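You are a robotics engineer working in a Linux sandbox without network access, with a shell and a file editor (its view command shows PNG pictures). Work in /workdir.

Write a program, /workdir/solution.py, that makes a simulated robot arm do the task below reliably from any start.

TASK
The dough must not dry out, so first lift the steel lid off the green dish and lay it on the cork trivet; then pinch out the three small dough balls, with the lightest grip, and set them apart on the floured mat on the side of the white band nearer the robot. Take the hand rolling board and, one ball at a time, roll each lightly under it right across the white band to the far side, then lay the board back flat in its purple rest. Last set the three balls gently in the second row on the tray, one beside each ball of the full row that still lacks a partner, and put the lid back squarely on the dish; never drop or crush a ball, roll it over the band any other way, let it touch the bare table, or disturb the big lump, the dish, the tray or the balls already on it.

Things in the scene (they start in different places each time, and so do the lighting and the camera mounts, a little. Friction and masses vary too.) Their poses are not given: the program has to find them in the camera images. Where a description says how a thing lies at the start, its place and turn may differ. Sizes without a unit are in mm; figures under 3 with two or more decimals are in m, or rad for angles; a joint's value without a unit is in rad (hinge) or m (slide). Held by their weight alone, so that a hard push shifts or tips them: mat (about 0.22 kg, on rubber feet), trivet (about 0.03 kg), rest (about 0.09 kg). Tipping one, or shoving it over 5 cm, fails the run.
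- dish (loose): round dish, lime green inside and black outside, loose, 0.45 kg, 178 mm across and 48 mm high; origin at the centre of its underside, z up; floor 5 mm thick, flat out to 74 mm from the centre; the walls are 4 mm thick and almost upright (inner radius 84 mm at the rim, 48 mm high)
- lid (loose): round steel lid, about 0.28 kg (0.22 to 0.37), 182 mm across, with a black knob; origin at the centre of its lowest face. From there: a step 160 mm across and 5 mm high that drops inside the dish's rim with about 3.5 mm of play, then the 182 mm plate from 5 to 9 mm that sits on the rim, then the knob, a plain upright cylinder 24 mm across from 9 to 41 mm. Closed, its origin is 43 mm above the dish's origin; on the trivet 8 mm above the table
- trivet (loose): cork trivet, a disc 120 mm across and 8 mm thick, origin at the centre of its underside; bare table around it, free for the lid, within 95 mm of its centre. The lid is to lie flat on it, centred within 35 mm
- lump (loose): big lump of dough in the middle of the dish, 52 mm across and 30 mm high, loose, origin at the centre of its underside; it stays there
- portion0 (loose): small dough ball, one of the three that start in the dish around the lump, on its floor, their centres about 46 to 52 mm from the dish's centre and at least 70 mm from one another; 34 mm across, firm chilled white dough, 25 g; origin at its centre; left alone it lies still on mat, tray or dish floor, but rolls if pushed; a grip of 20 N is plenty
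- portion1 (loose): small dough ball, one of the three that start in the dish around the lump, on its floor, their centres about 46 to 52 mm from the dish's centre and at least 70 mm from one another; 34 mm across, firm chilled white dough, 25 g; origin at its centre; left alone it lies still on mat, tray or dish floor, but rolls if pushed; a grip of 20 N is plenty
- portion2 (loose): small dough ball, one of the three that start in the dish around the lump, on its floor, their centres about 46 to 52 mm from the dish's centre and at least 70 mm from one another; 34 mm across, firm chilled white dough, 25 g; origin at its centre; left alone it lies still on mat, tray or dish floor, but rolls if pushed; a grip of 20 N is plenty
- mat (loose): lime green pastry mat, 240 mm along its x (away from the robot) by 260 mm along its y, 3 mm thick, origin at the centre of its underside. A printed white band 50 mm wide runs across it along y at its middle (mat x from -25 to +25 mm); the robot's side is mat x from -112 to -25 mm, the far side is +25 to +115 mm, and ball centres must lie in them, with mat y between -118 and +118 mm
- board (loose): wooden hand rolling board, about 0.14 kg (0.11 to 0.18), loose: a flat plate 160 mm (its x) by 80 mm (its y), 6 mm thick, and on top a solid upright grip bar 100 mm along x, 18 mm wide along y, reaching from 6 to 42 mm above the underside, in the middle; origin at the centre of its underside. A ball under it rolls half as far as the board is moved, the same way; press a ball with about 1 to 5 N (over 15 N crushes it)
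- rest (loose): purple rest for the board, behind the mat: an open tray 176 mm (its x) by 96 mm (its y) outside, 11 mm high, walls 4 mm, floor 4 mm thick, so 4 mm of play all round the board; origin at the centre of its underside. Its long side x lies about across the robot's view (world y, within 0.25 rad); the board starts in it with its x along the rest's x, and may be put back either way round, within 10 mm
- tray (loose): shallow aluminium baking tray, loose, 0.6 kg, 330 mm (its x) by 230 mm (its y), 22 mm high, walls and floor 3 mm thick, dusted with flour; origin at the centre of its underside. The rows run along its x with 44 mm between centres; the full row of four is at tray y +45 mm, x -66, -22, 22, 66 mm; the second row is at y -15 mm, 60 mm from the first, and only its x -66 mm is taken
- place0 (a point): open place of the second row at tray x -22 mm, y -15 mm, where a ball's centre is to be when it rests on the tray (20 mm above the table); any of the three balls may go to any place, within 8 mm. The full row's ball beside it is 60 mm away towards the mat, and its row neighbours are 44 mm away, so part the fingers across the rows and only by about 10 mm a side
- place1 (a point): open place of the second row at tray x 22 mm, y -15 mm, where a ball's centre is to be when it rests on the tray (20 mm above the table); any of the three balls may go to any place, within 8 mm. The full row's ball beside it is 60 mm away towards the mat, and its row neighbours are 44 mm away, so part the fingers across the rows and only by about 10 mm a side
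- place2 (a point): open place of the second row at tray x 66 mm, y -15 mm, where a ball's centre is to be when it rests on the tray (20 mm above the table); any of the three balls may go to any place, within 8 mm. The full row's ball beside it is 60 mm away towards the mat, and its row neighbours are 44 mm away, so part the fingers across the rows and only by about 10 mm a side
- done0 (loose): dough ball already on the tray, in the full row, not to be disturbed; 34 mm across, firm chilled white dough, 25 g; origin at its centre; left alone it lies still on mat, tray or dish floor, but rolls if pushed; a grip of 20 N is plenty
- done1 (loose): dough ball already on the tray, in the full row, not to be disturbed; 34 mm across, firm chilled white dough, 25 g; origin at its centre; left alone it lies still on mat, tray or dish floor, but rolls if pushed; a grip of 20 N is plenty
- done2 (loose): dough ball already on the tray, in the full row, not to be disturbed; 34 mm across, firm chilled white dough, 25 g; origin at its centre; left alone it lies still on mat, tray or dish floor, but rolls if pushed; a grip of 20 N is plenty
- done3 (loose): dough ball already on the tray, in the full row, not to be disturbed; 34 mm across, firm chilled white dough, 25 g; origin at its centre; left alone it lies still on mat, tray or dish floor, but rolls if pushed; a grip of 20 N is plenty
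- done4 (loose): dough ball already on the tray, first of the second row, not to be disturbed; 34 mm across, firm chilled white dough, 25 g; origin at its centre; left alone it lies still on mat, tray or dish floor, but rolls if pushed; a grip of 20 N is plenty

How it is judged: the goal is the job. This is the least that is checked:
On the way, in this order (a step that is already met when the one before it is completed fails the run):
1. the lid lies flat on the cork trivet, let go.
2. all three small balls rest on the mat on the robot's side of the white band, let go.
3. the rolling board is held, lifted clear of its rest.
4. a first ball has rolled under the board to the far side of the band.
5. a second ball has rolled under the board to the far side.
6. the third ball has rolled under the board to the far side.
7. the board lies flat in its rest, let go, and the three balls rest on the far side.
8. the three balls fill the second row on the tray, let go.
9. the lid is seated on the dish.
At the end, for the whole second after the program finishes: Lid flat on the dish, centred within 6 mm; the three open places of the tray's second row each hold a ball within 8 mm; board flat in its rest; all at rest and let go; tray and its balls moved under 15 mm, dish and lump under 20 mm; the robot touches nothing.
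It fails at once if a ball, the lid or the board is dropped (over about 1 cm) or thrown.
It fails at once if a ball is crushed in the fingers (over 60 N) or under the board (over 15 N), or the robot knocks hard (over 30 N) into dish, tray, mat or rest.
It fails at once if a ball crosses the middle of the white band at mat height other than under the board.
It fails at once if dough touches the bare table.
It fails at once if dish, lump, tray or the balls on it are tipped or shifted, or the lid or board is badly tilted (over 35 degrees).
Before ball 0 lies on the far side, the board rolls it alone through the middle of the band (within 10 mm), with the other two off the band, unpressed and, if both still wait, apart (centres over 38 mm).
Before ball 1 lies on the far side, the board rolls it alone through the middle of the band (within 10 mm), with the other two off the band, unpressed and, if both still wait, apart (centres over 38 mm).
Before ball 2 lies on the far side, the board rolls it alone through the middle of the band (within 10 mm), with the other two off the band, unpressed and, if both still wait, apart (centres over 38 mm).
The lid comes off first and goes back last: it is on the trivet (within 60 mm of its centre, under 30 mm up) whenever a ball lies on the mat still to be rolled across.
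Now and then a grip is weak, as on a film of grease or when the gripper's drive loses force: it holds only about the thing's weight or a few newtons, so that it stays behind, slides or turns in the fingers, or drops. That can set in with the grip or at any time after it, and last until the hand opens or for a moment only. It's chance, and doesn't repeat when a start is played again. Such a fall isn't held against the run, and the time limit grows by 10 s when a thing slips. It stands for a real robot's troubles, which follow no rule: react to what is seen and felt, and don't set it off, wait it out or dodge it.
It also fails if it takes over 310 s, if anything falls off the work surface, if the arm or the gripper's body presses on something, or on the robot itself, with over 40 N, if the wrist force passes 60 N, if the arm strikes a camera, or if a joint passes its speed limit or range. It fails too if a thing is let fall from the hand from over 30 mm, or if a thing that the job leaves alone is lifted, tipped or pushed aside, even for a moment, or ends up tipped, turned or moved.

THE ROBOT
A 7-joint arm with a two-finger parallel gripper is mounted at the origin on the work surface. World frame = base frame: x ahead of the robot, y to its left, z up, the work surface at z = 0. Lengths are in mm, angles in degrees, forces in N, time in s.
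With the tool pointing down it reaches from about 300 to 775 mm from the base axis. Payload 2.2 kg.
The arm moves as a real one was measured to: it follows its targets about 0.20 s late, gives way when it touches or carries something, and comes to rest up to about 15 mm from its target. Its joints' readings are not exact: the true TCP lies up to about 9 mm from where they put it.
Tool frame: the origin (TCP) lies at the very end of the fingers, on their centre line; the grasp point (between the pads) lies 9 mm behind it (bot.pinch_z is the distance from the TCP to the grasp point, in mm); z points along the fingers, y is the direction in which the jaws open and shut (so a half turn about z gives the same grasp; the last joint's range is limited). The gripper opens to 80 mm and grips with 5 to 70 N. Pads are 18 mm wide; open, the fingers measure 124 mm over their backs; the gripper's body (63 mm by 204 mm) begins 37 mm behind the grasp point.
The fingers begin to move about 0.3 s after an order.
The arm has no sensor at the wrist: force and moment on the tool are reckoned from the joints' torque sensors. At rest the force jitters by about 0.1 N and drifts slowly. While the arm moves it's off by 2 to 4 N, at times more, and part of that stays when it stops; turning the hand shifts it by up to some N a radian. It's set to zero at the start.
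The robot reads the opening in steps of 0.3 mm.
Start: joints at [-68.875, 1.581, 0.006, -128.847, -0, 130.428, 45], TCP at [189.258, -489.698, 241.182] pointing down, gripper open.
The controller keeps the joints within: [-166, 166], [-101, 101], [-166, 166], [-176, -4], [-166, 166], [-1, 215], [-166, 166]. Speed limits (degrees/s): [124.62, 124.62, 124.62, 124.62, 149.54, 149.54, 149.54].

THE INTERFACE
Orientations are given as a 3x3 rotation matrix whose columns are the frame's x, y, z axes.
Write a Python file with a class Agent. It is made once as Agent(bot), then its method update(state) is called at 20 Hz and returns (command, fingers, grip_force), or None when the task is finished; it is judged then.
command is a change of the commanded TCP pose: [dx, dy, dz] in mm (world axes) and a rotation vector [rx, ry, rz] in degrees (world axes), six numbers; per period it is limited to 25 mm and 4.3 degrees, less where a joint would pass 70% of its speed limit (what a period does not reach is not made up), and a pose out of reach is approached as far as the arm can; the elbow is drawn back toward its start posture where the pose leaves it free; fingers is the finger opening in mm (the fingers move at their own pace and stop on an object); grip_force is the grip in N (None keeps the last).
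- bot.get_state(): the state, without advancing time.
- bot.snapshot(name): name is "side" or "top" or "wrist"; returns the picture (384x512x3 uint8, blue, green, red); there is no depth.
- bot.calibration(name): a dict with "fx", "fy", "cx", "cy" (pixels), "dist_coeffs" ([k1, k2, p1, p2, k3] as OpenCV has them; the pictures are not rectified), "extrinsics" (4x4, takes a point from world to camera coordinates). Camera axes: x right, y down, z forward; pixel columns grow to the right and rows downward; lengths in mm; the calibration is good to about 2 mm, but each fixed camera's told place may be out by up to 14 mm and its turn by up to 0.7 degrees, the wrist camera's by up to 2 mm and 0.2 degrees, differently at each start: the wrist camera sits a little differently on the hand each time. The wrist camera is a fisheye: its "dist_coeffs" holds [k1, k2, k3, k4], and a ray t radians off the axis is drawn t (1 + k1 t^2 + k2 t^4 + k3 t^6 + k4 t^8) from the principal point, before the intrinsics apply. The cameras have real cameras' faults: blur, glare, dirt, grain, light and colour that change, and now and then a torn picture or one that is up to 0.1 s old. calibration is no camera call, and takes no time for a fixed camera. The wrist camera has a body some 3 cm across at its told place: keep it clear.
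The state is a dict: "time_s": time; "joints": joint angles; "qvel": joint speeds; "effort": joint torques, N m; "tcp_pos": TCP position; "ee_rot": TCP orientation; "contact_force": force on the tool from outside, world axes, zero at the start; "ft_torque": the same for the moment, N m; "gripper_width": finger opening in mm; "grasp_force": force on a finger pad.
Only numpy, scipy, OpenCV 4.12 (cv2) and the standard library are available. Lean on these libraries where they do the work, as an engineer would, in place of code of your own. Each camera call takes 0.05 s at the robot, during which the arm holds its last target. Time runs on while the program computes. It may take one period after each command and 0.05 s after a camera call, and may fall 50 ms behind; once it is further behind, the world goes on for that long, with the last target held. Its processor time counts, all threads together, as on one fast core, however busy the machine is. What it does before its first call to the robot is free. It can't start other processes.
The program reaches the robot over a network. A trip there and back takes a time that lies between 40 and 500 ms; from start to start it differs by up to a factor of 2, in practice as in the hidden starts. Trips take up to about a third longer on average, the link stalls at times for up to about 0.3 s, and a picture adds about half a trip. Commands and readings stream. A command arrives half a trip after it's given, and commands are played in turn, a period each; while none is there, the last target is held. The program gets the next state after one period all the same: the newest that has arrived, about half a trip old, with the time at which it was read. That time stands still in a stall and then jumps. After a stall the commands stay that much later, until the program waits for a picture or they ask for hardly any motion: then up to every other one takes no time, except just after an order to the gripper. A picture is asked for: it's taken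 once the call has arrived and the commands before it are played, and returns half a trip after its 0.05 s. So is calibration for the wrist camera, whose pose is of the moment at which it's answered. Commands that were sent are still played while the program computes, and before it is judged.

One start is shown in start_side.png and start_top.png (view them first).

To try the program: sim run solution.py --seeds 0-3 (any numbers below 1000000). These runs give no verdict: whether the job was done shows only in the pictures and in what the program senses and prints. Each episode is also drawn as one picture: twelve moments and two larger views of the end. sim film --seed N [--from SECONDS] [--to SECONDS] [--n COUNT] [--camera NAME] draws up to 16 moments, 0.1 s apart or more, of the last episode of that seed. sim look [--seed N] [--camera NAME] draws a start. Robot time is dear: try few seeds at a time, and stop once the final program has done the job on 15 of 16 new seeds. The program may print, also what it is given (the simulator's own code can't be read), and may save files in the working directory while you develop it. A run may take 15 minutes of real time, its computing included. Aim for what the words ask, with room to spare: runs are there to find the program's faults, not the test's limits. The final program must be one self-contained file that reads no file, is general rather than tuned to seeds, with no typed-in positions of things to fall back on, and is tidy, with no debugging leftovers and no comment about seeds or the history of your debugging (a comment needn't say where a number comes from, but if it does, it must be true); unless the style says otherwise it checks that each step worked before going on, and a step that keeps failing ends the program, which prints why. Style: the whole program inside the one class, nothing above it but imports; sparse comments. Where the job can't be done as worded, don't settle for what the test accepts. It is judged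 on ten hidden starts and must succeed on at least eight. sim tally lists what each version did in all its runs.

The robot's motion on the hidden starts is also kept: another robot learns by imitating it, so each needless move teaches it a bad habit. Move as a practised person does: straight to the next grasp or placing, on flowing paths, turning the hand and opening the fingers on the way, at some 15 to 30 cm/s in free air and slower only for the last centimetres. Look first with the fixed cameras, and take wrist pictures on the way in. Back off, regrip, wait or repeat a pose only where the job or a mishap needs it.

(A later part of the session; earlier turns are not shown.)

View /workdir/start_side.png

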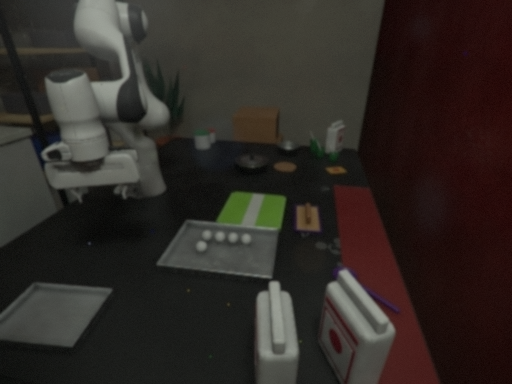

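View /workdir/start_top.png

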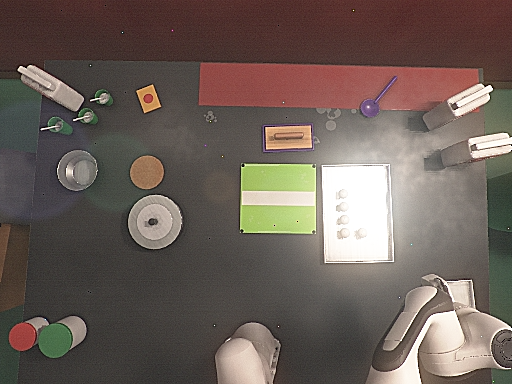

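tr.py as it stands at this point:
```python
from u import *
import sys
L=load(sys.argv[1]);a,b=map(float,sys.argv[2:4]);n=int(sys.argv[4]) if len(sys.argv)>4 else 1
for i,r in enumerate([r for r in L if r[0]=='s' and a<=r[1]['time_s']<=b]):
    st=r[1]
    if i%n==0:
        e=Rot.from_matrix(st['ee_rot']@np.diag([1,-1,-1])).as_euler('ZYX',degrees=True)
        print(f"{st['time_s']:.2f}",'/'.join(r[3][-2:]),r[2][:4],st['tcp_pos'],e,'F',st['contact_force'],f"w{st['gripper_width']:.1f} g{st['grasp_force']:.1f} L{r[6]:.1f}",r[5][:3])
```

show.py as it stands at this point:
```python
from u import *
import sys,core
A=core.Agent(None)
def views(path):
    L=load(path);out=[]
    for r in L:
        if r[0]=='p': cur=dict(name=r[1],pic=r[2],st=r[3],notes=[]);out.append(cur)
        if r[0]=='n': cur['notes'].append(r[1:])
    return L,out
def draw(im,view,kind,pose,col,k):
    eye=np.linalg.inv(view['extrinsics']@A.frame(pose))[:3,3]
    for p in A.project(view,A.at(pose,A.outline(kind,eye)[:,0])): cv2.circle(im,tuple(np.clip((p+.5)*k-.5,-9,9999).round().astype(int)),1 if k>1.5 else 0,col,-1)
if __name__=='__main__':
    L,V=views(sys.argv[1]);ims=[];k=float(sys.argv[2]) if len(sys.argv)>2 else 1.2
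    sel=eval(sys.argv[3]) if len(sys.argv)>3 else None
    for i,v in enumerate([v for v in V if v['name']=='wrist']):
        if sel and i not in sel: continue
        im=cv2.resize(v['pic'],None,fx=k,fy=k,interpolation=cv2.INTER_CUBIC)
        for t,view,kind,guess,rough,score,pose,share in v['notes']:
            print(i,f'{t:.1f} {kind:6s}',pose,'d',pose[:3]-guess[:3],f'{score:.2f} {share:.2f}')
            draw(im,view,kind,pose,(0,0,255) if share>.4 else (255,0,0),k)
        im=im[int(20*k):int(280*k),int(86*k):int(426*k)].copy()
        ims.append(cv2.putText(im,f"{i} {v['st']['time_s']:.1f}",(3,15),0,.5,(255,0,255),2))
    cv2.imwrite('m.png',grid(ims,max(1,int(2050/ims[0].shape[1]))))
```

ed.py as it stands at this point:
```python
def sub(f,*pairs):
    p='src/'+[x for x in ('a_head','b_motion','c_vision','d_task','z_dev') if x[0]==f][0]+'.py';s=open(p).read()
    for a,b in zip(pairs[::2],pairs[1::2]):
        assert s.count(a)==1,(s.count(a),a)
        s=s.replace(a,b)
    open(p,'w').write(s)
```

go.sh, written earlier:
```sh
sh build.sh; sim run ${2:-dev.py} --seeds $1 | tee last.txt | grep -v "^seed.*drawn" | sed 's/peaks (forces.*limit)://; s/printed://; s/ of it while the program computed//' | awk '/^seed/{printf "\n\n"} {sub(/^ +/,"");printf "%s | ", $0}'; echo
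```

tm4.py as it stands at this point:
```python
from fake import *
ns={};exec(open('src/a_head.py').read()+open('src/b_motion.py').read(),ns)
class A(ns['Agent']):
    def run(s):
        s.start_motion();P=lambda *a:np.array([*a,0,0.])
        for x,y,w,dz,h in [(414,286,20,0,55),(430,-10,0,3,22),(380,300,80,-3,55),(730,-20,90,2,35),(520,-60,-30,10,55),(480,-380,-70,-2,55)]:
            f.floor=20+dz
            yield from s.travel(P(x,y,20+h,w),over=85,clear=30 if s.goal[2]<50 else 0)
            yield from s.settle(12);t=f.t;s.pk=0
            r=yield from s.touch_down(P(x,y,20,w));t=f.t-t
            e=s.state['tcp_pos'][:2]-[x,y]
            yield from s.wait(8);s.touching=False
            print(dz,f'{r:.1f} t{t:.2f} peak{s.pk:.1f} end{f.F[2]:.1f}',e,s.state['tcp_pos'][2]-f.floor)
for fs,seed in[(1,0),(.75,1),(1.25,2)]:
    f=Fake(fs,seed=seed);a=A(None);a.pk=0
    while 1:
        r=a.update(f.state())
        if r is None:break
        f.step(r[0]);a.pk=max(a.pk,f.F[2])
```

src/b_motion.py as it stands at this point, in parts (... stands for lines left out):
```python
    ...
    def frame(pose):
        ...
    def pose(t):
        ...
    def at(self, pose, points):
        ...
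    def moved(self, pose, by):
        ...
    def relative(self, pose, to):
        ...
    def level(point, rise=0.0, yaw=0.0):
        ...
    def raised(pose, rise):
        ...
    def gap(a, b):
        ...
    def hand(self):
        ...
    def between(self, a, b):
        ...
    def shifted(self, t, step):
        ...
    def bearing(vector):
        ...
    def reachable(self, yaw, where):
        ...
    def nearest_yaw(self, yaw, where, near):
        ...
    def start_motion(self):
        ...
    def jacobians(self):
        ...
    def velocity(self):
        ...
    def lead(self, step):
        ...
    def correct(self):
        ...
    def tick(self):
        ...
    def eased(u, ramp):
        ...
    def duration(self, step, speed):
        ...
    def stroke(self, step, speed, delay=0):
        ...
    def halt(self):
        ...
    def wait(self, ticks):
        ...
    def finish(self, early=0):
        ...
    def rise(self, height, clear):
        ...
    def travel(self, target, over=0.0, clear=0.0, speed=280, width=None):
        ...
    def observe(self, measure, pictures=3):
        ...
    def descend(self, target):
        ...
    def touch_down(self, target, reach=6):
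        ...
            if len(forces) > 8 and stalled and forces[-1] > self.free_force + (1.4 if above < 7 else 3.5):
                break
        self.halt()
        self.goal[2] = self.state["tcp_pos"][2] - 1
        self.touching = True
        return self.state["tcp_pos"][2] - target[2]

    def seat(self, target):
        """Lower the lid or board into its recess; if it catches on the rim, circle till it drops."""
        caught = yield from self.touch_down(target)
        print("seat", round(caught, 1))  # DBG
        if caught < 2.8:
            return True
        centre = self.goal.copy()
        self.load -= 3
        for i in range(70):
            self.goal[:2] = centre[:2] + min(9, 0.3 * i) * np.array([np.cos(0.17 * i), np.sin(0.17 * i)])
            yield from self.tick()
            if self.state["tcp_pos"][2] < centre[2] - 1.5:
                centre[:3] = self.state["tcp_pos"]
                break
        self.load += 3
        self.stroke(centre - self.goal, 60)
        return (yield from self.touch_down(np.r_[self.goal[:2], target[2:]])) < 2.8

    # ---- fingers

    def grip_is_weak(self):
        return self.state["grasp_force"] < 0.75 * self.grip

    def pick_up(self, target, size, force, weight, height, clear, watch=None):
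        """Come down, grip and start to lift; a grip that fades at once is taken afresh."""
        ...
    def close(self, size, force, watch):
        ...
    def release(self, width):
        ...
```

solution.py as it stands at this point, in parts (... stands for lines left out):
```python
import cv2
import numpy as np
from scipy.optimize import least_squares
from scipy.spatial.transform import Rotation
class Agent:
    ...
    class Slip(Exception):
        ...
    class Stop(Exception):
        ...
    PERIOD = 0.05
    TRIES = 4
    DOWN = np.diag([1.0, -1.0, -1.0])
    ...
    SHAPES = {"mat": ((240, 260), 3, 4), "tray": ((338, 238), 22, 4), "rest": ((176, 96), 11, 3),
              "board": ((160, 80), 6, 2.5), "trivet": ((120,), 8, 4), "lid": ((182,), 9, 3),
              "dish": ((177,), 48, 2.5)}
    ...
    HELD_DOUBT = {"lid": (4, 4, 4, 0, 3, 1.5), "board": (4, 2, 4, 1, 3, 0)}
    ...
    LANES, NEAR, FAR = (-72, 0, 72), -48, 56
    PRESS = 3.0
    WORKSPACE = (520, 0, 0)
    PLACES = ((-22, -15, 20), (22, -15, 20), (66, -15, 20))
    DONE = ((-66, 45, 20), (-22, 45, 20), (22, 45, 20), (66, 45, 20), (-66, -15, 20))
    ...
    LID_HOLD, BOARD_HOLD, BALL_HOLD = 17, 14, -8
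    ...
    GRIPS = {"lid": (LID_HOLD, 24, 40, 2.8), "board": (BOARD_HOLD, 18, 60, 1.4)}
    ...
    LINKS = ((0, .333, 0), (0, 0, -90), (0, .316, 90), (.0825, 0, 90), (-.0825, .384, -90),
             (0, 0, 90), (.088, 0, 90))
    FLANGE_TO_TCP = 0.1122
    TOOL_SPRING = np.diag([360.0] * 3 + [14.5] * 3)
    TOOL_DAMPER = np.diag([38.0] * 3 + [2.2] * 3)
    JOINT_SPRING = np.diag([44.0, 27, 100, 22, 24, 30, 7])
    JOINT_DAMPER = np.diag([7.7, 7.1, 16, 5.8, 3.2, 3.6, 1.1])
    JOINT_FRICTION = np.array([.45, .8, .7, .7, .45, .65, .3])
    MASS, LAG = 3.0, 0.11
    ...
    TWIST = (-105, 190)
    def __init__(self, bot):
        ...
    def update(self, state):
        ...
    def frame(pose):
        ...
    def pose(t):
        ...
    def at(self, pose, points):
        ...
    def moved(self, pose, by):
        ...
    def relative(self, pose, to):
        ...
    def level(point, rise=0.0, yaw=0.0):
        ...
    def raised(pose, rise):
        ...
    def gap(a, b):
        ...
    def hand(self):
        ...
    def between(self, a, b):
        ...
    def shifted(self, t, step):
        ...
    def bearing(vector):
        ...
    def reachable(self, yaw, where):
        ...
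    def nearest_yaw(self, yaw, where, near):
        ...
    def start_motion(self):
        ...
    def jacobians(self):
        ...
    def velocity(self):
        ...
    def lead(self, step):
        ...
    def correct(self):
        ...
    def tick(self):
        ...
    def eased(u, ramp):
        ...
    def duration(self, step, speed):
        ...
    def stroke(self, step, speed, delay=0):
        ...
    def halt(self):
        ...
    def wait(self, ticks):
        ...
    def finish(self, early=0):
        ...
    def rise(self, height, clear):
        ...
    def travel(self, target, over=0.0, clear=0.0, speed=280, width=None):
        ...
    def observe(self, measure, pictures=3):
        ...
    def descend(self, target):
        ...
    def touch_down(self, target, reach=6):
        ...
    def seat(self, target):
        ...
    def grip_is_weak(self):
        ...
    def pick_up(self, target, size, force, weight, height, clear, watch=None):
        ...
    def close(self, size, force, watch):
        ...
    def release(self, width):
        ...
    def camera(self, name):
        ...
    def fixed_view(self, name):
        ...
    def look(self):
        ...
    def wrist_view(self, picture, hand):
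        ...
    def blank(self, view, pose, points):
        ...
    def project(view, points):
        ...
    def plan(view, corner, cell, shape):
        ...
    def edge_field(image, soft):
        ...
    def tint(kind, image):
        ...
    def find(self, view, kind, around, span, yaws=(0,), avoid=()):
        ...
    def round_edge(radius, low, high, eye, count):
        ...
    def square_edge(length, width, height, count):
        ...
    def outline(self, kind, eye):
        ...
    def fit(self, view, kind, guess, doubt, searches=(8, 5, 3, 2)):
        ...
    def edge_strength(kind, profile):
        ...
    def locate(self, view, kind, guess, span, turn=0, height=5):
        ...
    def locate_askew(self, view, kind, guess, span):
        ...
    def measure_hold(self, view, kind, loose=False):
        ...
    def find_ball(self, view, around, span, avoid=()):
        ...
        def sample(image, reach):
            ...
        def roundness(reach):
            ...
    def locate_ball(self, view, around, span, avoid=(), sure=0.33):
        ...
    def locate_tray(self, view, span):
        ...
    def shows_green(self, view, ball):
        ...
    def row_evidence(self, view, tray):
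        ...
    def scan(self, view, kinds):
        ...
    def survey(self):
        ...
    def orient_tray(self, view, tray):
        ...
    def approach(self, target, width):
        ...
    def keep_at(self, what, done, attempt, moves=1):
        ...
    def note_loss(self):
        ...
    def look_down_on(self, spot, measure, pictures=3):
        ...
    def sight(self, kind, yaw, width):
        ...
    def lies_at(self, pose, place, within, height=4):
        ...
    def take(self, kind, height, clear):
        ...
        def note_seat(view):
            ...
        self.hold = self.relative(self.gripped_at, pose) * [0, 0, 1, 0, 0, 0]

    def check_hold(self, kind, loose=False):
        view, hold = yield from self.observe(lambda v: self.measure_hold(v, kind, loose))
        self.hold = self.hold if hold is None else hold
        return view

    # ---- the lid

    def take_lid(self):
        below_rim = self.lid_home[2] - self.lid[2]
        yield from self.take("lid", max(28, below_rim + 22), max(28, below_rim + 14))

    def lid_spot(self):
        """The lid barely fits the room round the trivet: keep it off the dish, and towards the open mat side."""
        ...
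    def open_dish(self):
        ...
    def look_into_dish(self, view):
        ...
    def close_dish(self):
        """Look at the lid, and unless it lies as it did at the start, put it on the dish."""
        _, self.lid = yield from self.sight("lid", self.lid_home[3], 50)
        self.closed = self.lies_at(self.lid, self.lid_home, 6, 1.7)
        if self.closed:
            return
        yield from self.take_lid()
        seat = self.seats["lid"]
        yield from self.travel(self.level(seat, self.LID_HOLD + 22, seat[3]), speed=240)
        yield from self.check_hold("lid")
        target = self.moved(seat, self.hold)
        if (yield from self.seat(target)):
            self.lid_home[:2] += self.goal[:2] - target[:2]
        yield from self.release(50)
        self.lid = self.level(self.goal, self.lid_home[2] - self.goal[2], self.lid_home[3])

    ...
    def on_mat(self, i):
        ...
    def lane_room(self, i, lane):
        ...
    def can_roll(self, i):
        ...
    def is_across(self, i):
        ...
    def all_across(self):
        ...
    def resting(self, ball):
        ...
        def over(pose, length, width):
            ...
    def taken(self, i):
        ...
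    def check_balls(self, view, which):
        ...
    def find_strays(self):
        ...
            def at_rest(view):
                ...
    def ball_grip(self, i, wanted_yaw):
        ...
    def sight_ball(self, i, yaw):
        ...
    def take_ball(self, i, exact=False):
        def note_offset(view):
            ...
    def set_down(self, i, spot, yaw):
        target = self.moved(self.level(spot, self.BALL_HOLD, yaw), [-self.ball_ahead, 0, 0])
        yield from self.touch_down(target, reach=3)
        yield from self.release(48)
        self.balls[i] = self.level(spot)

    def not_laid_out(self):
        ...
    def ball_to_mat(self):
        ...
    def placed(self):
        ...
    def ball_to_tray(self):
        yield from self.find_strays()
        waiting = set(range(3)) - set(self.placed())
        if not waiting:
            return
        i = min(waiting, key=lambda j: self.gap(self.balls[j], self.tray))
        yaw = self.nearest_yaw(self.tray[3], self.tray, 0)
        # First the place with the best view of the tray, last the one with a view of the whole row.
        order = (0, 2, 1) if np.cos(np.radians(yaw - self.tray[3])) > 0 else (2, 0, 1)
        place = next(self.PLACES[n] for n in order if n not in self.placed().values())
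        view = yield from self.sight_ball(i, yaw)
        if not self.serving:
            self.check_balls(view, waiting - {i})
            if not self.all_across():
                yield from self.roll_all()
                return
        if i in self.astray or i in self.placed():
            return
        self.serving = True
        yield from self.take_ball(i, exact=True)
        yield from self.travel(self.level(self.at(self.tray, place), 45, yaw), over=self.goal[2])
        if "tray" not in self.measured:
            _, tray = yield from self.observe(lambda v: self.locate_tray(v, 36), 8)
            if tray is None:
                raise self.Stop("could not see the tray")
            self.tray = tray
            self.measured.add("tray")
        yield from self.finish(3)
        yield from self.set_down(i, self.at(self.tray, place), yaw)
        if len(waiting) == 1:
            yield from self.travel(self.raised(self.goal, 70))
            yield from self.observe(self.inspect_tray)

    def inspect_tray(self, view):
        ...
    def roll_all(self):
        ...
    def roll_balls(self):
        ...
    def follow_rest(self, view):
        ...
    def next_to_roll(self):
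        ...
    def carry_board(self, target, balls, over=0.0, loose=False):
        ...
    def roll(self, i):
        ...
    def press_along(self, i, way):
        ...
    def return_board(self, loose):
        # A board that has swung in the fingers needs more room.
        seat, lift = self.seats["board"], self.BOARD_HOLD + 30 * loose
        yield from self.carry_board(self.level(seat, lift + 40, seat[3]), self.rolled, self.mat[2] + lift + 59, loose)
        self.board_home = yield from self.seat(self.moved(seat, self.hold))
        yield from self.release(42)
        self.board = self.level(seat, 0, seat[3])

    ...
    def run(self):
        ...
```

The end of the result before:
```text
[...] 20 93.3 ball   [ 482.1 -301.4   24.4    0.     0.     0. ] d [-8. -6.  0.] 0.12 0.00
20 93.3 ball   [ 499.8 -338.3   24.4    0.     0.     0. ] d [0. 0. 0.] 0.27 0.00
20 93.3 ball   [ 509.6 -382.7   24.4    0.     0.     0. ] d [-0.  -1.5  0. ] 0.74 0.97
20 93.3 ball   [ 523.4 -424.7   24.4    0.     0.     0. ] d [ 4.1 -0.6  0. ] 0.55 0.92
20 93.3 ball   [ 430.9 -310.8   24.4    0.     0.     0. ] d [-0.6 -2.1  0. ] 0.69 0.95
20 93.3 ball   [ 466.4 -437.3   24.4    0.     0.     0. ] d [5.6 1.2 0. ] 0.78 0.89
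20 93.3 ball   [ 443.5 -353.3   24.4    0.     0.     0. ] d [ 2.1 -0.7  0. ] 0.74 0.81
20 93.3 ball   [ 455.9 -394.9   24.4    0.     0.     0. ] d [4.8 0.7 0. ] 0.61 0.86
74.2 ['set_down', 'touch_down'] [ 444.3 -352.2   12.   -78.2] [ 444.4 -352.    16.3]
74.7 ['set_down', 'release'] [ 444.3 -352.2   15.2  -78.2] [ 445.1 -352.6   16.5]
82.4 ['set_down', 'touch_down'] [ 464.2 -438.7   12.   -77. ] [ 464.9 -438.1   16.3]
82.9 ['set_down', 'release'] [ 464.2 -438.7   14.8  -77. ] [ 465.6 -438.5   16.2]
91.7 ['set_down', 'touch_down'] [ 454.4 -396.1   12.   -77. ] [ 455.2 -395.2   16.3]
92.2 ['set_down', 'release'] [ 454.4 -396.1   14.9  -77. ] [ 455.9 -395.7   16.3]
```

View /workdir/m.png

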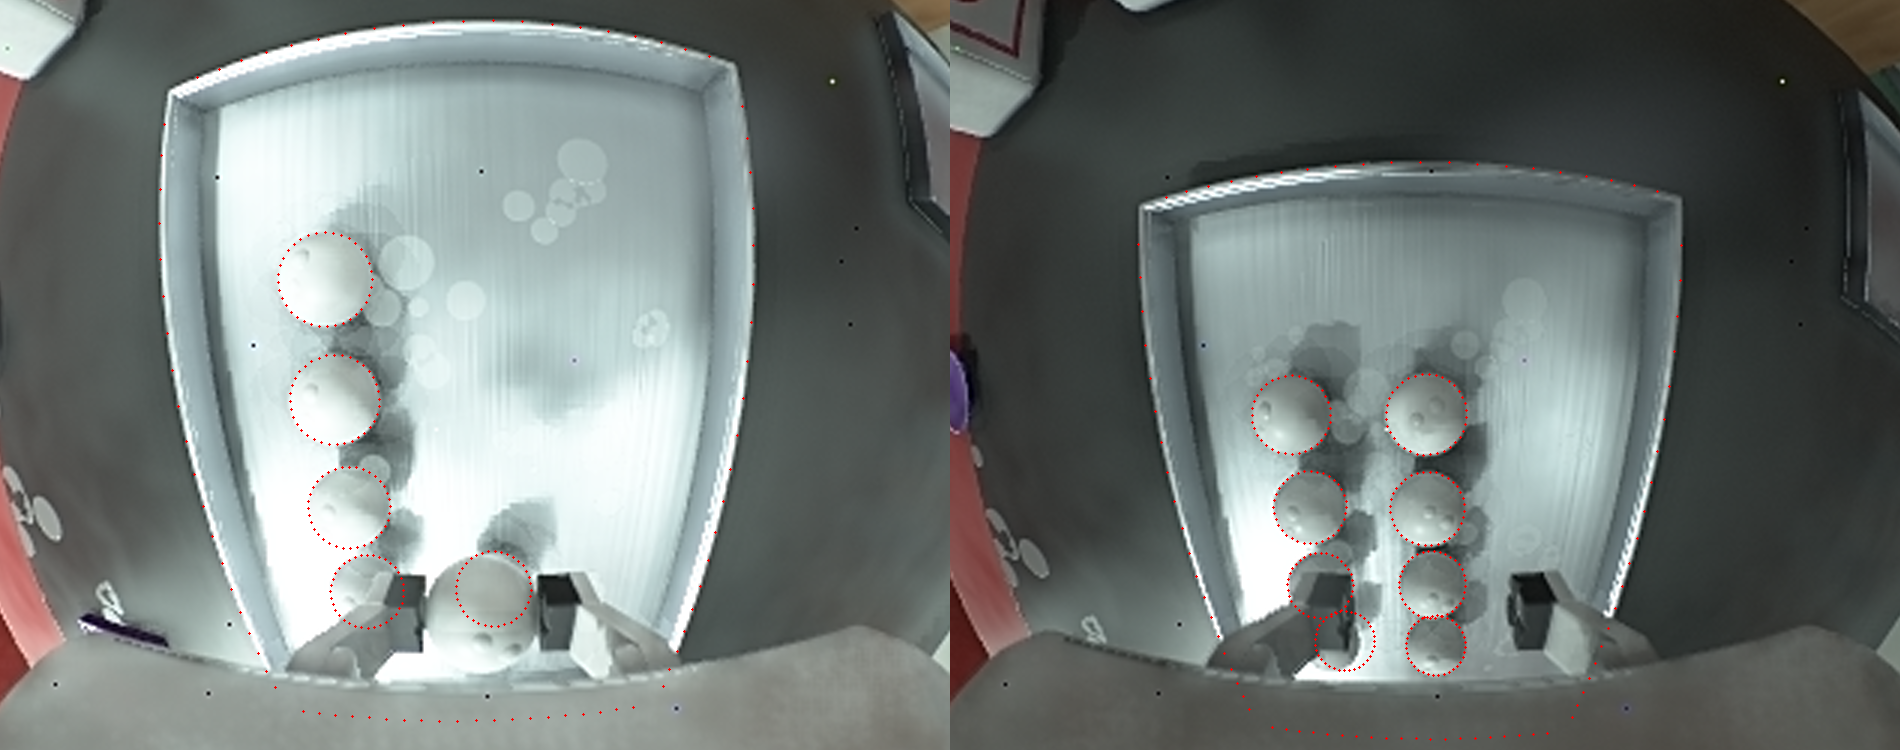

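```bash
cd /workdir && python3 tr.py d/r21102679.pkl 5.2 9.5 2; python3 tr.py d/r21102679.pkl 101.6 107.6 2; python3 show.py d/r21102679.pkl 2 | grep -E "lid|dish"
```

```text
5.25 take/pick_up [372.5 337.4  74.3  21.8] [373.2 335.2 106.2] [21.7 -0.   0.1] F [-1.5 -0.7  1.5] w50.0 g0.0 L0.0 [-0.3 -0.   4.4]
5.35 take/pick_up [372.5 337.4  67.4  21.8] [372.5 336.5  98.5] [21.6 -0.1  0.2] F [-1.9 -1.1  2. ] w50.0 g0.0 L0.0 [-0.3  0.   4.2]
5.45 take/pick_up [372.5 337.4  64.4  21.8] [372.3 337.2  87.5] [21.5 -0.2  0.2] F [-2.  -1.4  0.4] w50.0 g0.0 L0.0 [-0.3  0.   4.2]
5.55 take/pick_up [372.5 337.4  63.   21.8] [372.2 337.3  76.8] [21.5 -0.2  0.3] F [-2.3 -1.4  0.1] w50.0 g0.0 L0.0 [-0.3  0.   4.2]
5.65 pick_up/close [372.5 337.4  62.9  21.8] [371.9 337.   69.5] [21.5 -0.1  0.3] F [-2.7 -1.9  0.2] w50.0 g0.0 L0.0 [-0.2  0.   4.2]
5.75 pick_up/close [372.5 337.4  62.9  21.8] [371.8 336.6  65.5] [21.5 -0.1  0.2] F [-2.9 -1.2  0.5] w50.0 g0.0 L0.0 [-0.2  0.1  4.2]
5.85 pick_up/close [372.5 337.4  62.9  21.8] [371.9 336.3  64. ] [21.6 -0.1  0. ] F [-2.9 -1.6  0.8] w50.0 g0.0 L0.0 [-0.1  0.3  4.2]
5.95 pick_up/close [372.5 337.4  62.9  21.8] [372.1 336.2  63.6] [21.7 -0.1 -0.2] F [-3.  -1.5  1.1] w50.0 g0.0 L0.0 [-0.1  0.5  4.2]
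6.19 pick_up/close [372.5 337.4  62.9  21.8] [372.8 336.5  63. ] [21.9 -0.3 -0.6] F [-3.2 -2.3  1. ] w36.0 g0.0 L0.0 [-0.1  0.6  4.2]
6.29 pick_up/close [372.5 337.4  62.9  21.8] [372.6 336.7  63. ] [21.8 -0.3 -0.6] F [-3.3 -2.3  1. ] w25.9 g0.0 L0.0 [-0.1  0.7  4.2]
6.39 pick_up/close [372.5 337.4  62.9  21.8] [372.5 336.9  63. ] [21.6 -0.1 -0.4] F [-2.9 -2.6  0.3] w23.3 g40.0 L0.0 [-0.1  0.7  4.2]
6.49 take/pick_up [372.5 337.4  64.8  21.8] [372.5 337.   63.1] [21.6  0.1 -0. ] F [-3.6 -3.1  2.4] w23.3 g40.0 L2.8 [-0.1  0.7  4.2]
6.59 pick_up/touch_down [372.5 337.4  64.8  21.8] [372.6 337.1  63.1] [21.7  0.2  0.2] F [-3.6 -3.   2.3] w23.6 g23.2 L2.8 [-0.1  0.7  4.2]
6.69 pick_up/touch_down [372.5 337.4  64.5  21.8] [372.8 337.2  63.3] [21.7  0.2  0.3] F [-3.  -2.7 -1.5] w23.6 g22.9 L2.8 [-0.1  0.7  4.2]
6.79 pick_up/touch_down [372.5 337.4  63.3  21.8] [373.4 337.2  64.1] [21.6  0.2  0.3] F [-2.9 -2.4 -2.2] w23.6 g22.9 L2.8 [-0.2  0.7  4.2]
6.89 pick_up/touch_down [372.5 337.4  61.9  21.8] [373.8 337.3  64.8] [21.6  0.1  0.2] F [-3.1 -2.2 -2. ] w23.6 g22.9 L2.8 [-0.2  0.7  4.2]
6.99 pick_up/release [372.5 337.4  63.6  21.8] [373.8 337.2  64.6] [21.6  0.   0.1] F [-4.  -2.5  1.1] w23.6 g22.9 L0.0 [-0.3  0.7  4.2]
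7.09 pick_up/release [372.5 337.4  63.6  21.8] [374.6 337.9  64.5] [21.7 -0.3 -0.1] F [-3.4 -2.1  0.9] w23.6 g22.9 L0.0 [-0.4  0.7  4.2]
7.19 pick_up/release [372.5 337.4  63.6  21.8] [375.1 338.4  64.9] [21.7 -0.5 -0.2] F [-3.2 -1.6 -2.7] w23.6 g22.9 L0.0 [-0.6  0.6  4.2]
7.29 pick_up/release [372.5 337.4  63.6  21.8] [374.8 338.9  65.3] [21.5 -0.5 -0.1] F [-2.9 -2.  -0.7] w23.6 g22.9 L0.0 [-0.8  0.5  4.2]
7.39 pick_up/release [372.5 337.4  63.6  21.8] [374.8 338.9  65.3] [21.4 -0.4 -0.1] F [-3.3 -2.1 -0.6] w25.1 g0.0 L0.0 [-0.9  0.4  4.2]
7.49 pick_up/close [372.5 337.4  62.9  21.8] [374.6 338.8  65. ] [21.3 -0.4 -0.1] F [-3.1 -2.1 -0.4] w33.2 g0.0 L0.0 [-1.3  0.2  3.9]
7.59 pick_up/close [372.5 337.4  62.9  21.8] [374.3 338.7  64.6] [21.3 -0.3 -0.1] F [-3.1 -2.   0.1] w35.7 g0.0 L0.0 [-1.6  0.   3.7]
7.69 pick_up/close [372.5 337.4  62.9  21.8] [373.5 338.2  64. ] [21.5 -0.1 -0.1] F [-2.7 -1.6 -0.3] w36.0 g0.0 L0.0 [-1.6  0.   3.7]
7.93 pick_up/close [372.5 337.4  62.9  21.8] [372.6 336.9  62.9] [22.   0.2  0.1] F [-2.2 -1.4 -0. ] w26.7 g0.0 L0.0 [-1.6  0.   3.7]
8.03 pick_up/close [372.5 337.4  62.9  21.8] [372.6 336.9  62.8] [22.   0.2  0.1] F [-2.2 -1.3  0.7] w23.3 g40.0 L0.0 [-1.6  0.1  3.7]
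8.13 take/pick_up [372.5 337.4  64.8  21.8] [372.6 336.9  62.8] [22.   0.2  0.1] F [-2.2 -1.3  0.7] w23.3 g40.0 L2.8 [-1.6  0.1  3.7]
8.23 take/pick_up [372.5 337.4  73.9  21.8] [372.6 336.9  62.8] [21.9  0.2  0. ] F [-1.9 -1.2  0.1] w23.3 g40.0 L2.8 [-1.6  0.2  3.7]
8.32 take/pick_up [372.5 337.4  85.5  21.8] [372.4 336.9  63.1] [21.8  0.2  0. ] F [-2.  -1.4 -3.1] w23.3 g40.0 L2.8 [-1.6  0.2  3.7]
8.43 travel/wait [373.  337.7  90.7  21.8] [372.  336.8  67. ] [21.8  0.1  0.2] F [-2.  -1.3 -4. ] w23.3 g40.0 L2.8 [-1.6  0.2  3.7]
8.53 open_dish/finish [376.7 339.2  90.9  21.8] [372.6 336.4  76.5] [21.8  0.1  0.2] F [-1.6 -2.2 -4.2] w23.3 g40.0 L2.8 [-1.6  0.3  3.8]
8.63 open_dish/finish [385.8 343.   90.9  21.8] [373.1 336.4  86.5] [21.8  0.   0.1] F [-1.9 -1.3 -2.7] w23.3 g40.0 L2.8 [-1.6  0.4  3.7]
8.73 open_dish/finish [401.2 349.5  90.9  21.8] [375.2 337.7  91.6] [21.9 -0.2  0.1] F [-2.3 -0.6 -4.4] w23.3 g40.0 L2.8 [-1.7  0.4  3.7]
8.83 open_dish/finish [422.2 358.3  90.9  21.8] [381.1 340.3  93.4] [21.9 -0.4  0. ] F [-3.5 -1.1 -4.7] w23.3 g40.0 L2.8 [-1.8  0.4  3.3]
8.93 open_dish/finish [446.7 368.6  90.9  21.8] [392.7 344.6  94.7] [21.9 -0.5 -0.1] F [-2.8 -1.4 -3.6] w23.3 g40.0 L2.8 [-1.8  0.5  2.8]
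9.03 open_dish/finish [471.9 379.2  90.9  21.8] [410.1 351.6  95.4] [22.  -0.6 -0.2] F [-3.3 -1.4 -2.6] w23.3 g40.0 L2.8 [-1.8  0.6  2.5]
9.13 open_dish/finish [497.2 389.9  90.9  21.8] [432.1 360.7  95.4] [22.  -0.6 -0.2] F [-3.2 -1.3 -2.5] w23.3 g40.0 L2.8 [-1.9  0.7  2.4]
9.23 open_dish/finish [521.7 400.2  90.9  21.8] [456.5 370.7  94.8] [22.  -0.5 -0.3] F [-4.2 -1.4 -1.6] w23.3 g40.0 L2.8 [-1.9  0.7  2.3]
9.33 open_dish/finish [542.7 409.   90.9  21.8] [481.6 380.8  93.9] [22.1 -0.5 -0.5] F [-3.2 -0.8 -3. ] w23.3 g40.0 L2.8 [-1.9  0.8  2.2]
9.43 open_dish/finish [558.1 415.5  90.5  21.8] [506.6 390.9  93.2] [22.1 -0.5 -0.7] F [-1.7 -1.5 -2.7] w23.3 g40.0 L2.8 [-1.9  0.8  2.2]
101.64 seat/touch_down [372.6 337.7  69.9  21.8] [369.9 338.5  83.8] [21.7  0.1  0.6] F [-0.9 -0.8 -1.6] w23.3 g40.0 L2.8 [-0.2  0.5  2.3]
101.74 seat/touch_down [372.6 337.7  67.9  21.8] [370.  338.4  79. ] [21.7  0.1  0.9] F [-1.4 -1.4 -2. ] w23.3 g40.0 L2.8 [0.2 0.4 2.3]
101.84 seat/touch_down [372.6 337.7  66.2  21.8] [370.8 337.7  73.9] [21.6  0.1  1. ] F [-2.  -0.7 -1.7] w23.3 g40.0 L2.8 [0.4 0.4 2.3]
101.94 seat/touch_down [372.6 337.7  64.8  21.8] [372.3 336.8  70.3] [21.4  0.1  0.9] F [-1.9 -1.  -2.1] w23.3 g40.0 L2.8 [0.4 0.5 2.3]
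102.03 seat/touch_down [372.6 337.7  63.4  21.8] [373.5 336.1  67.9] [21.3  0.1  0.9] F [-2.2 -1.1 -2.5] w23.3 g40.0 L2.8 [0.1 0.8 2.3]
102.14 close_dish/seat [372.6 337.7  65.7  21.8] [374.3 336.2  66.7] [21.3  0.   0.9] F [-3.3 -1.6  0.8] w23.3 g40.1 L-0.2 [-0.1  1.   2.3]
102.24 close_dish/seat [373.2 337.9  65.7  21.8] [374.5 336.7  66.9] [21.3 -0.   0.8] F [-2.8 -1.7 -0.8] w23.3 g40.0 L-0.2 [-0.2  1.   2.3]
102.34 close_dish/seat [373.5 338.4  65.7  21.8] [374.4 337.1  67.2] [21.4 -0.1  0.8] F [-3.  -1.1 -2.3] w23.3 g40.0 L-0.2 [-0.3  1.   2.3]
102.44 close_dish/seat [373.5 339.2  65.7  21.8] [374.  337.2  67.1] [21.4  0.   0.8] F [-2.6 -0.9 -2.4] w23.3 g40.0 L-0.2 [-0.3  1.   2.3]
102.54 close_dish/seat [373.1 340.   65.7  21.8] [373.5 337.1  66.9] [21.4  0.1  0.8] F [-2.2 -1.2 -2.1] w23.3 g40.0 L-0.2 [-0.3  1.1  2.3]
102.64 close_dish/seat [372.2 340.7  65.7  21.8] [373.2 337.2  66.7] [21.5  0.1  0.7] F [-2.1 -1.3 -1.5] w23.3 g40.0 L-0.2 [-0.3  1.1  2.3]
102.73 close_dish/seat [371.  340.9  65.7  21.8] [372.8 337.5  66.6] [21.6  0.1  0.7] F [-1.9 -1.6 -1. ] w23.3 g40.0 L-0.2 [-0.3  1.1  2.3]
102.84 close_dish/seat [369.6 340.6  65.7  21.8] [372.  338.4  66.5] [21.8  0.1  0.6] F [-1.8 -1.7 -1.4] w23.3 g40.0 L-0.2 [-0.2  1.1  2.3]
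102.94 close_dish/seat [368.2 339.7  65.7  21.8] [371.  339.3  66.5] [21.9  0.1  0.6] F [-1.6 -1.4 -1.1] w23.3 g40.0 L-0.2 [-0.2  1.2  2.3]
103.04 close_dish/seat [367.2 338.1  65.7  21.8] [369.9 339.7  66.2] [22.1  0.1  0.5] F [-1.1 -1.   0.7] w23.3 g40.1 L-0.2 [-0.2  1.3  2.3]
103.14 close_dish/seat [366.8 336.2  65.7  21.8] [369.7 339.7  66.1] [22.1  0.1  0.5] F [-0.7 -0.6  0.7] w23.3 g40.1 L-0.2 [-0.2  1.3  2.3]
103.24 close_dish/seat [367.2 334.   65.7  21.8] [369.5 339.3  66.2] [22.1 -0.   0.5] F [-0.7 -0.4  0.8] w23.3 g40.1 L-0.2 [-0.2  1.3  2.3]
103.34 close_dish/seat [368.3 331.9  65.7  21.8] [369.1 338.4  66.2] [22.  -0.1  0.6] F [-0.5  0.1  0.6] w23.3 g40.1 L-0.2 [-0.3  1.4  2.3]
103.44 close_dish/seat [370.4 330.2  65.7  21.8] [368.8 337.2  66.2] [22.1 -0.2  0.5] F [-0.8  0.5  0.5] w23.3 g40.1 L-0.2 [-0.4  1.4  2.3]
103.54 close_dish/seat [373.  329.3  65.7  21.8] [369.  335.6  66.2] [22.2 -0.2  0.5] F [-1.7  0.8  0.7] w23.3 g40.1 L-0.2 [-0.5  1.4  2.3]
103.64 close_dish/seat [376.  329.4  65.7  21.8] [369.9 334.2  66.2] [22.2 -0.1  0.5] F [-2.8  0.9  0.6] w23.3 g40.1 L-0.2 [-0.7  1.3  2.3]
103.74 close_dish/seat [378.6 331.   65.7  21.8] [371.2 332.9  66.2] [22.1 -0.1  0.5] F [-3.9  1.   0.5] w23.3 g40.1 L-0.2 [-0.7  1.2  2.3]
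103.84 close_dish/seat [380.5 333.4  65.7  21.8] [372.9 332.1  66.4] [22.1 -0.2  0.6] F [-4.5  0.6 -0.2] w23.3 g40.0 L-0.2 [-0.8  1.   2.3]
103.94 close_dish/seat [381.5 336.2  65.7  21.8] [374.7 331.9  66.1] [22.1 -0.   0.5] F [-4.9 -0.1  1.1] w23.3 g40.1 L-0.2 [-0.8  0.9  2.3]
104.04 close_dish/seat [381.5 339.3  65.7  21.8] [376.3 332.7  66.1] [22.   0.1  0.4] F [-4.9 -1.4  1. ] w23.3 g40.1 L-0.2 [-0.7  0.8  2.3]
104.13 close_dish/seat [380.4 342.1  65.7  21.8] [377.6 333.5  66. ] [22.   0.2  0.4] F [-5.2 -2.   0.8] w23.3 g40.1 L-0.2 [-0.5  0.7  2.3]
104.24 close_dish/seat [378.5 344.5  65.7  21.8] [378.8 335.   66. ] [22.   0.3  0.4] F [-4.7 -2.5  0.8] w23.3 g40.1 L-0.2 [-0.4  0.6  2.3]
104.34 close_dish/seat [375.9 346.1  65.7  21.8] [379.1 336.6  65.9] [22.1  0.3  0.4] F [-3.8 -3.   0.6] w23.3 g40.1 L-0.2 [-0.3  0.6  2.3]
104.44 close_dish/seat [372.9 346.7  65.7  21.8] [378.4 338.5  65.9] [22.1  0.3  0.3] F [-2.5 -3.1  0.7] w23.3 g40.1 L-0.2 [-0.1  0.6  2.3]
104.54 close_dish/seat [369.9 346.3  65.7  21.8] [377.  340.1  65.9] [22.2  0.3  0.3] F [-1.8 -3.1  0.9] w23.3 g40.1 L-0.2 [0.1 0.7 2.3]
104.64 close_dish/seat [367.2 344.9  65.7  21.8] [375.4 341.6  65.8] [22.2  0.3  0.3] F [-0.9 -2.6  1.3] w23.3 g40.1 L-0.2 [0.3 0.9 2.3]
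104.74 close_dish/seat [365.1 342.7  65.7  21.8] [373.8 342.7  65.8] [22.2  0.2  0.3] F [-0.4 -2.2  1.1] w23.3 g40.1 L-0.2 [0.3 1.2 2.3]
104.84 close_dish/seat [363.9 339.9  65.7  21.8] [371.7 343.   65.9] [22.3  0.   0.4] F [ 0.3 -0.9  0.7] w23.3 g40.1 L-0.2 [0.3 1.4 2.3]
104.94 close_dish/seat [363.6 336.8  65.7  21.8] [369.7 342.4  66. ] [22.3 -0.   0.4] F [-0.2  0.1  0.4] w23.3 g40.1 L-0.2 [0.1 1.6 2.3]
105.04 close_dish/seat [364.4 333.9  65.7  21.8] [368.2 341.2  66. ] [22.3 -0.1  0.4] F [-0.1 -0.1 -0. ] w23.3 g40.1 L-0.2 [-0.   1.7  2.3]
105.14 close_dish/seat [366.2 331.4  65.7  21.8] [366.8 339.8  66.1] [22.3 -0.2  0.4] F [-0.7  0.6  0.1] w23.3 g40.1 L-0.2 [-0.2  1.7  2.3]
105.24 close_dish/seat [368.6 329.6  65.7  21.8] [366.1 338.2  66.1] [22.3 -0.2  0.4] F [-0.9  0.5  0.3] w23.3 g40.1 L-0.2 [-0.3  1.7  2.3]
105.34 close_dish/seat [371.6 328.8  65.7  21.8] [366.4 336.2  66.2] [22.3 -0.2  0.5] F [-1.3  1.2  0.8] w23.3 g40.1 L-0.2 [-0.5  1.7  2.3]
105.44 close_dish/seat [374.6 328.9  65.7  21.8] [367.7 334.5  66.2] [22.2 -0.1  0.6] F [-2.1  1.1  0.8] w23.3 g40.1 L-0.2 [-0.6  1.6  2.3]
105.53 close_dish/seat [377.4 330.1  65.7  21.8] [369.2 333.1  66.3] [22.1 -0.1  0.6] F [-3.   1.2  0.7] w23.3 g40.1 L-0.2 [-0.7  1.5  2.3]
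105.64 seat/touch_down [378.6 331.1  65.7  21.8] [371.1 332.2  66.4] [22.1 -0.1  0.7] F [-3.5  0.8  0.4] w23.3 g40.1 L2.8 [-0.8  1.2  2.3]
105.73 seat/touch_down [377.1 332.8  65.7  21.8] [372.8 331.9  66.3] [22.   0.   0.6] F [-4.   0.3  0.9] w23.3 g40.1 L2.8 [-0.8  0.6  2.2]
105.84 seat/touch_down [374.2 335.9  64.9  21.8] [374.6 332.1  66.2] [22.   0.1  0.6] F [-3.6  0.1  0.6] w23.3 g40.1 L2.8 [-0.6  0.2  2.1]
105.94 seat/touch_down [372.7 337.6  63.5  21.8] [374.8 332.   66.3] [21.9  0.1  0.6] F [-3.3 -0.2  0.4] w23.3 g40.1 L2.8 [-0.4 -0.1  2.1]
106.04 seat/touch_down [372.6 337.7  62.1  21.8] [374.5 332.5  66.4] [22.   0.1  0.6] F [-1.9 -1.  -0.2] w23.3 g40.1 L2.8 [-0.1  0.4  2. ]
106.14 seat/touch_down [372.6 337.7  60.7  21.8] [374.3 333.6  66.6] [22.  -0.   0.6] F [-1.9 -0.7 -0.6] w23.3 g40.0 L2.8 [-0.   0.7  1.8]
106.24 seat/touch_down [372.6 337.7  59.3  21.8] [374.4 334.7  66.5] [22.  -0.1  0.7] F [-2.2 -1.2  0.3] w23.3 g40.1 L2.8 [0.  0.7 1.7]
106.34 close_dish/release [372.6 337.7  65.4  21.8] [374.6 335.8  66.4] [22.  -0.2  0.7] F [-2.1 -1.9  1.5] w23.3 g40.1 L0.0 [-0.   0.6  1.6]
106.44 close_dish/release [372.6 337.7  65.4  21.8] [374.6 336.1  66.2] [22.  -0.2  0.8] F [-2.6 -2.5  3.3] w23.3 g40.2 L0.0 [-0.1  0.7  1.6]
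106.54 close_dish/release [372.6 337.7  65.4  21.8] [374.8 336.2  66.8] [21.9 -0.2  0.8] F [-2.1 -2.4 -0.6] w23.3 g40.0 L0.0 [-0.3  0.8  1.6]
106.63 close_dish/release [372.6 337.7  65.4  21.8] [374.2 336.   66.8] [21.8 -0.1  0.8] F [-1.6 -1.4 -0.9] w23.3 g40.0 L0.0 [-0.4  0.9  1.6]
106.74 close_dish/release [372.6 337.7  65.4  21.8] [373.9 336.1  66.8] [21.8  0.   0.8] F [-1.9 -1.2 -0.8] w24.9 g0.0 L0.0 [-0.4  1.   1.6]
106.84 close_dish/release [372.6 337.7  65.4  21.8] [373.5 336.5  66.8] [21.7  0.   0.8] F [-1.6 -1.2 -0.4] w33.2 g0.0 L0.0 [-0.5  1.   1.6]
106.94 close_dish/release [372.6 337.7  65.4  21.8] [373.1 336.9  66.8] [21.7  0.   0.9] F [-1.5 -1.3 -0.6] w43.0 g0.0 L0.0 [-0.5  1.1  1.6]
107.04 travel/wait [372.6 337.7  66.9  21.8] [372.9 337.1  66.8] [21.8  0.   0.9] F [-1.5 -1.4 -0.8] w49.0 g0.0 L0.0 [-0.5  1.1  1.3]
107.14 travel/wait [372.6 337.7  75.6  21.8] [372.8 337.2  66.8] [21.8  0.   0.9] F [-1.4 -1.4 -0.6] w50.0 g0.0 L0.0 [-0.5  1.1  1.1]
107.24 travel/wait [372.6 337.7  91.6  21.8] [372.8 337.3  66.8] [21.8  0.   0.9] F [-1.5 -1.4 -1.1] w50.0 g0.0 L0.0 [-0.5  1.1  1. ]
107.34 observe/finish [372.6 337.7 107.7  21.8] [373.  337.4  69.1] [21.7  0.1  0.9] F [-1.2 -1.7 -1.9] w50.0 g0.0 L0.0 [-0.5  1.1  1. ]
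107.44 observe/finish [372.6 337.7 116.4  21.8] [373.3 337.6  77.9] [21.7  0.1  0.8] F [-1.7 -1.9 -2.1] w50.0 g0.0 L0.0 [-0.6  1.1  1.1]
107.54 observe/finish [372.6 337.7 117.9  21.8] [373.4 337.8  92.3] [21.8  0.3  0.7] F [-1.8 -0.8 -0.8] w50.0 g0.0 L0.0 [-0.6  1.1  1.1]
0 4.8 lid    [372.5 337.4  45.9  21.8   0.    0. ] d [-0.5  4.4  2.9] 0.79 0.94
1 6.1 lid    [370.8 338.2  46.7  21.8  -1.2  -0.5] d [-1.7  0.8  0.7] 0.00 0.94
2 7.9 lid    [373.3 339.5  46.9  21.8  -1.1  -0.5] d [0.8 2.1 0.9] 0.00 0.98
3 13.6 dish   [372.1 338.2   4.5   0.    0.    0. ] d [-0.4  0.7  1.5] 0.65 1.00
3 13.6 lid    [572.8 429.6  14.2  21.8   0.    0. ] d [1.4 8.6 3.6] 1.04 0.85
21 97.3 lid    [574.1 421.5  12.2  21.8   0.    0. ] d [2.7 0.5 1.7] 0.92 0.90
22 101.2 lid    [368.4 339.2  70.1  22.1  -1.3  -1.3] d [-1.7  0.3  1. ] 0.00 0.98
23 108.0 lid    [373.5 335.4  46.1  21.8   0.    0. ] d [ 0.9 -2.3  0.1] 0.85 0.93
```

```bash
cd /workdir && python3 - <<'EOF'
from ed import sub
s=open('src/b_motion.py').read()
a=s.index('    def seat(self');b=s.index('    # ---- fingers')
s=s[:a]+'''    def circle(self):
        """Slide the held thing round on the rim it has caught on; returns how far off it dropped in."""
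        centre, shift = self.goal.copy(), np.zeros(6)
        self.load -= 3
        for i in range(70):
            self.goal[:2] = centre[:2] + min(9, 0.3 * i) * np.array([np.cos(0.17 * i), np.sin(0.17 * i)])
            yield from self.tick()
            if self.state["tcp_pos"][2] < centre[2] - 1.5:
                shift[:2] = self.state["tcp_pos"][:2] - centre[:2]
                break
        self.load += 3
        self.stroke(centre + shift - self.goal, 60)
        return shift

'''+s[b:]
open('src/b_motion.py','w').write(s)
sub('d','''    # ---- the lid
''','''    def seat(self, kind):
        """Lower the lid or the board into its seat; returns whether it went in."""
        def target():
            return self.moved(self.seats[kind], self.hold)

        def is_in():
            return self.state["tcp_pos"][2] < target()[2] + 2.8

        _t = yield from self.touch_down(target())
        print("seat", round(_t, 1))  # DBG
        if not is_in():
            # It may only have slid down in the fingers.
            yield from self.check_hold(kind)
        if not is_in():
            print(f"the {kind} caught on the rim")
            shift = yield from self.circle()
            self.seats[kind] = self.seats[kind] + shift
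            self.lid_home += shift * (kind == "lid")
            yield from self.touch_down(target())
        return is_in()

    # ---- the lid
''','''        target = self.moved(seat, self.hold)
        if (yield from self.seat(target)):
            self.lid_home[:2] += self.goal[:2] - target[:2]
''','''        yield from self.seat("lid")
''','self.board_home = yield from self.seat(self.moved(seat, self.hold))','self.board_home = yield from self.seat("board")',
'''        # First the place with the best view of the tray, last the one with a view of the whole row.
        order = (0, 2, 1) if np.cos(np.radians(yaw - self.tray[3])) > 0 else (2, 0, 1)
''','''        # The tray is measured over the middle place; over the last one the whole row is in view.
        order = (1, 2, 0) if np.cos(np.radians(yaw - self.tray[3])) > 0 else (1, 0, 2)
''','''        target = self.moved(self.level(spot, self.BALL_HOLD, yaw), [-self.ball_ahead, 0, 0])
''','''        # The fingers centre what they grip, so the sideways part of a measured hold is the camera's error.
        target = self.moved(self.level(spot, self.BALL_HOLD, yaw), [-self.ball_ahead, self.hold[1], 0])
''','yield from self.release(48)','yield from self.release(44)')
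EOF
sh go.sh 44,113,62; sim tally | tail -3
```

```text


seed 44: ran (102.9 s, 0.41 s) | {'wrist_N': 3.8, 'joint_speed': 0.54} |  | LOG d/r21361576.pkl | [457.  -37.2   0.    1.5   0.    0. ] [691.  -82.1   0.   99.    0.    0. ] [560. 428.   0.   0.   0.   0.] [ 468.3 -361.3    0.   -78.2    0.     0. ] [373. 333.  43.   0.   0.   0.] 0.64843297 [] | seat seen [-1.3  1.4  0.9 -0.  -1.1 -0.4] 0.92 | touch 3.0 | touch -0.0 | touch -1.8 | touch 2.1 | seat seen [ 1.2  0.2 -0.4  0.   1.5  0. ] 1.0 | hold [-1.6 -1.2 14.3 -0.2 -1.9  0. ] | btouch -0.6 | hold [-1.7 -1.3 14.4 -0.2 -2.1  0. ] | btouch -1.0 | hold [-1.6 -1.3 14.2 -0.2 -1.9  0. ] | btouch -0.8 | hold [-1.8 -1.2 14.2 -0.1 -2.   0. ] | seat 0.6 | done balls [ 0.1 -1.1  0.  -1.1] | touch -0.9 | touch -0.9 | touch -1.6 | done balls [-0.1  0.4  0.1 -0.3  0.2 -1.1 -1.2 -1.1] | tray [ 67.1 -12.8] | tray [ 22.9 -15.1] | tray [-21.  -15.4] | lid [199.1  83.4 -33.7   0.    0.    0. ] | hold [ 1.8 -1.1 15.9  0.   1.1  1.1] | seat 0.4 | lid [-0.  -0.5  0.3  0.   0.   0. ] | done: balls within 2.4 mm of their places, lid 0.5 mm off | 

seed 113: ran (100.47 s, 0.61 s) | {'wrist_N': 3.84, 'joint_speed': 0.5} |  | LOG d/r21361344.pkl | [456.5  -1.6   0.    1.3   0.    0. ] [675.5  15.7   0.   87.    0.    0. ] [612. 308.   0.   0.   0.   0.] [ 460.4 -312.     0.    11.8    0.     0. ] [382. 264.  43.   0.   0.   0.] 0.4686225 [] | seat seen [-1.2  1.7 -0.  -0.  -1.8 -0.3] 0.88 | touch 1.8 | touch -2.0 | touch -1.6 | touch -1.6 | seat seen [ 2.   0.5 -1.9  0.1  0.9  0. ] 1.0 | hold [-3.   0.4 15.9 -0.  -1.   0. ] | btouch -1.6 | hold [-3.1  0.4 15.8 -0.  -1.3  0. ] | btouch -1.7 | hold [-2.6  0.2 15.8 -0.4  0.1 -0. ] | btouch -1.5 | hold [-3.2  0.2 15.5 -0.  -1.3  0. ] | seat 0.6 | done balls [ 1.7 -1.7  0.3 -0.6] | touch -0.1 | weak grip, taking it afresh | touch -1.3 | touch -1.2 | done balls [ 0.3 -1.6 -0.7 -0.4] | tray [ 22.5 -15.2] | tray [-22.1 -16.8] | tray None | done balls [ 1.3 -2.   1.1 -2.1 -0.  -0.9  1.  -1.6]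 | tray [ 22.4 -14.7] | tray [-22.3 -16.1] | tray None | done balls [ 0.9 -1.9 -0.2 -0.7  0.7 -1.4] | tray [ 22.8 -15. ] | tray [-21.9 -16.8] | tray [ 66.3 -14.4] | lid [241.3  28.1 -33.4   0.    0.    0. ] | hold [ 1.9 -0.2 16.6  0.   1.1  1.2] | seat 1.1 | lid [ 0.  -1.2  0.3  0.   0.   0. ] | done: balls within 1.8 mm of their places, lid 1.2 mm off | 

seed 62: ran (104.22 s, 0.47 s) | {'wrist_N': 4.75, 'joint_speed': 0.51} |  | LOG d/r21362634.pkl | [427.1  -6.3   0.   -2.3   0.    0. ] [651.9  11.    0.   99.    0.    0. ] [608. 312.   0.   0.   0.   0.] [ 445.7 -436.     0.   259.2    0.     0. ] [382. 282.  43.   0.   0.   0.] 0.6930021 [] | seat seen [-1.4  1.5  0.5 -0.  -1.3 -1.1] 0.9 | touch 1.8 | touch -1.0 | touch -1.0 | touch -0.3 | seat seen [ 1.   0.3 -2.1  0.3  1.5 -0. ] 1.0 | hold [-1.9 -0.3 16.  -0.2 -1.4  0. ] | btouch -1.0 | hold [-2.1 -0.2 16.2 -0.2 -1.8  0. ] | btouch -1.3 | hold [-1.8 -0.3 16.3 -0.4 -0.6  0. ] | btouch -1.2 | hold [-2.1 -0.4 16.2 -0.2 -1.3  0. ] | seat 0.1 | weak grip, taking it afresh | done balls [ 0.2  0.  -5.3  1.6  1.  -0.1 -5.8  2.2] | touch -0.7 | touch -1.5 | touch -0.3 | done balls [ 0.1 -1.3 -1.2 -2.1  1.8 -1.3 -0.  -1.7 -0.6 -1.5] | tray [ 66.  -12.2] | tray [ 21.5 -19.6] | tray [-21.7 -14.8] | lid [238.5  12.8 -33.3   0.    0.    0. ] | hold [ 1.4 -0.1 17.3  0.   1.7  0.6] | seat 0.7 | lid [-0.1  0.5  0.4  0.   0.   0. ] | done: balls within 4.7 mm of their places, lid 0.5 mm off | 3 run | 
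version 25, solution.py as it stands: 3 runs, on seeds 12,44,100; peak wrist force 5 N, highest fall 0 mm, largest shift of a thing to be left alone 8 mm
version 26, dev.py: 1 runs, on seeds 44; peak wrist force 4 N, highest fall 0 mm, largest shift of a thing to be left alone 8 mm
version 27, dev.py: 3 runs, on seeds 44,62,113; peak wrist force 5 N, highest fall 0 mm, largest shift of a thing to be left alone 0 mm
```

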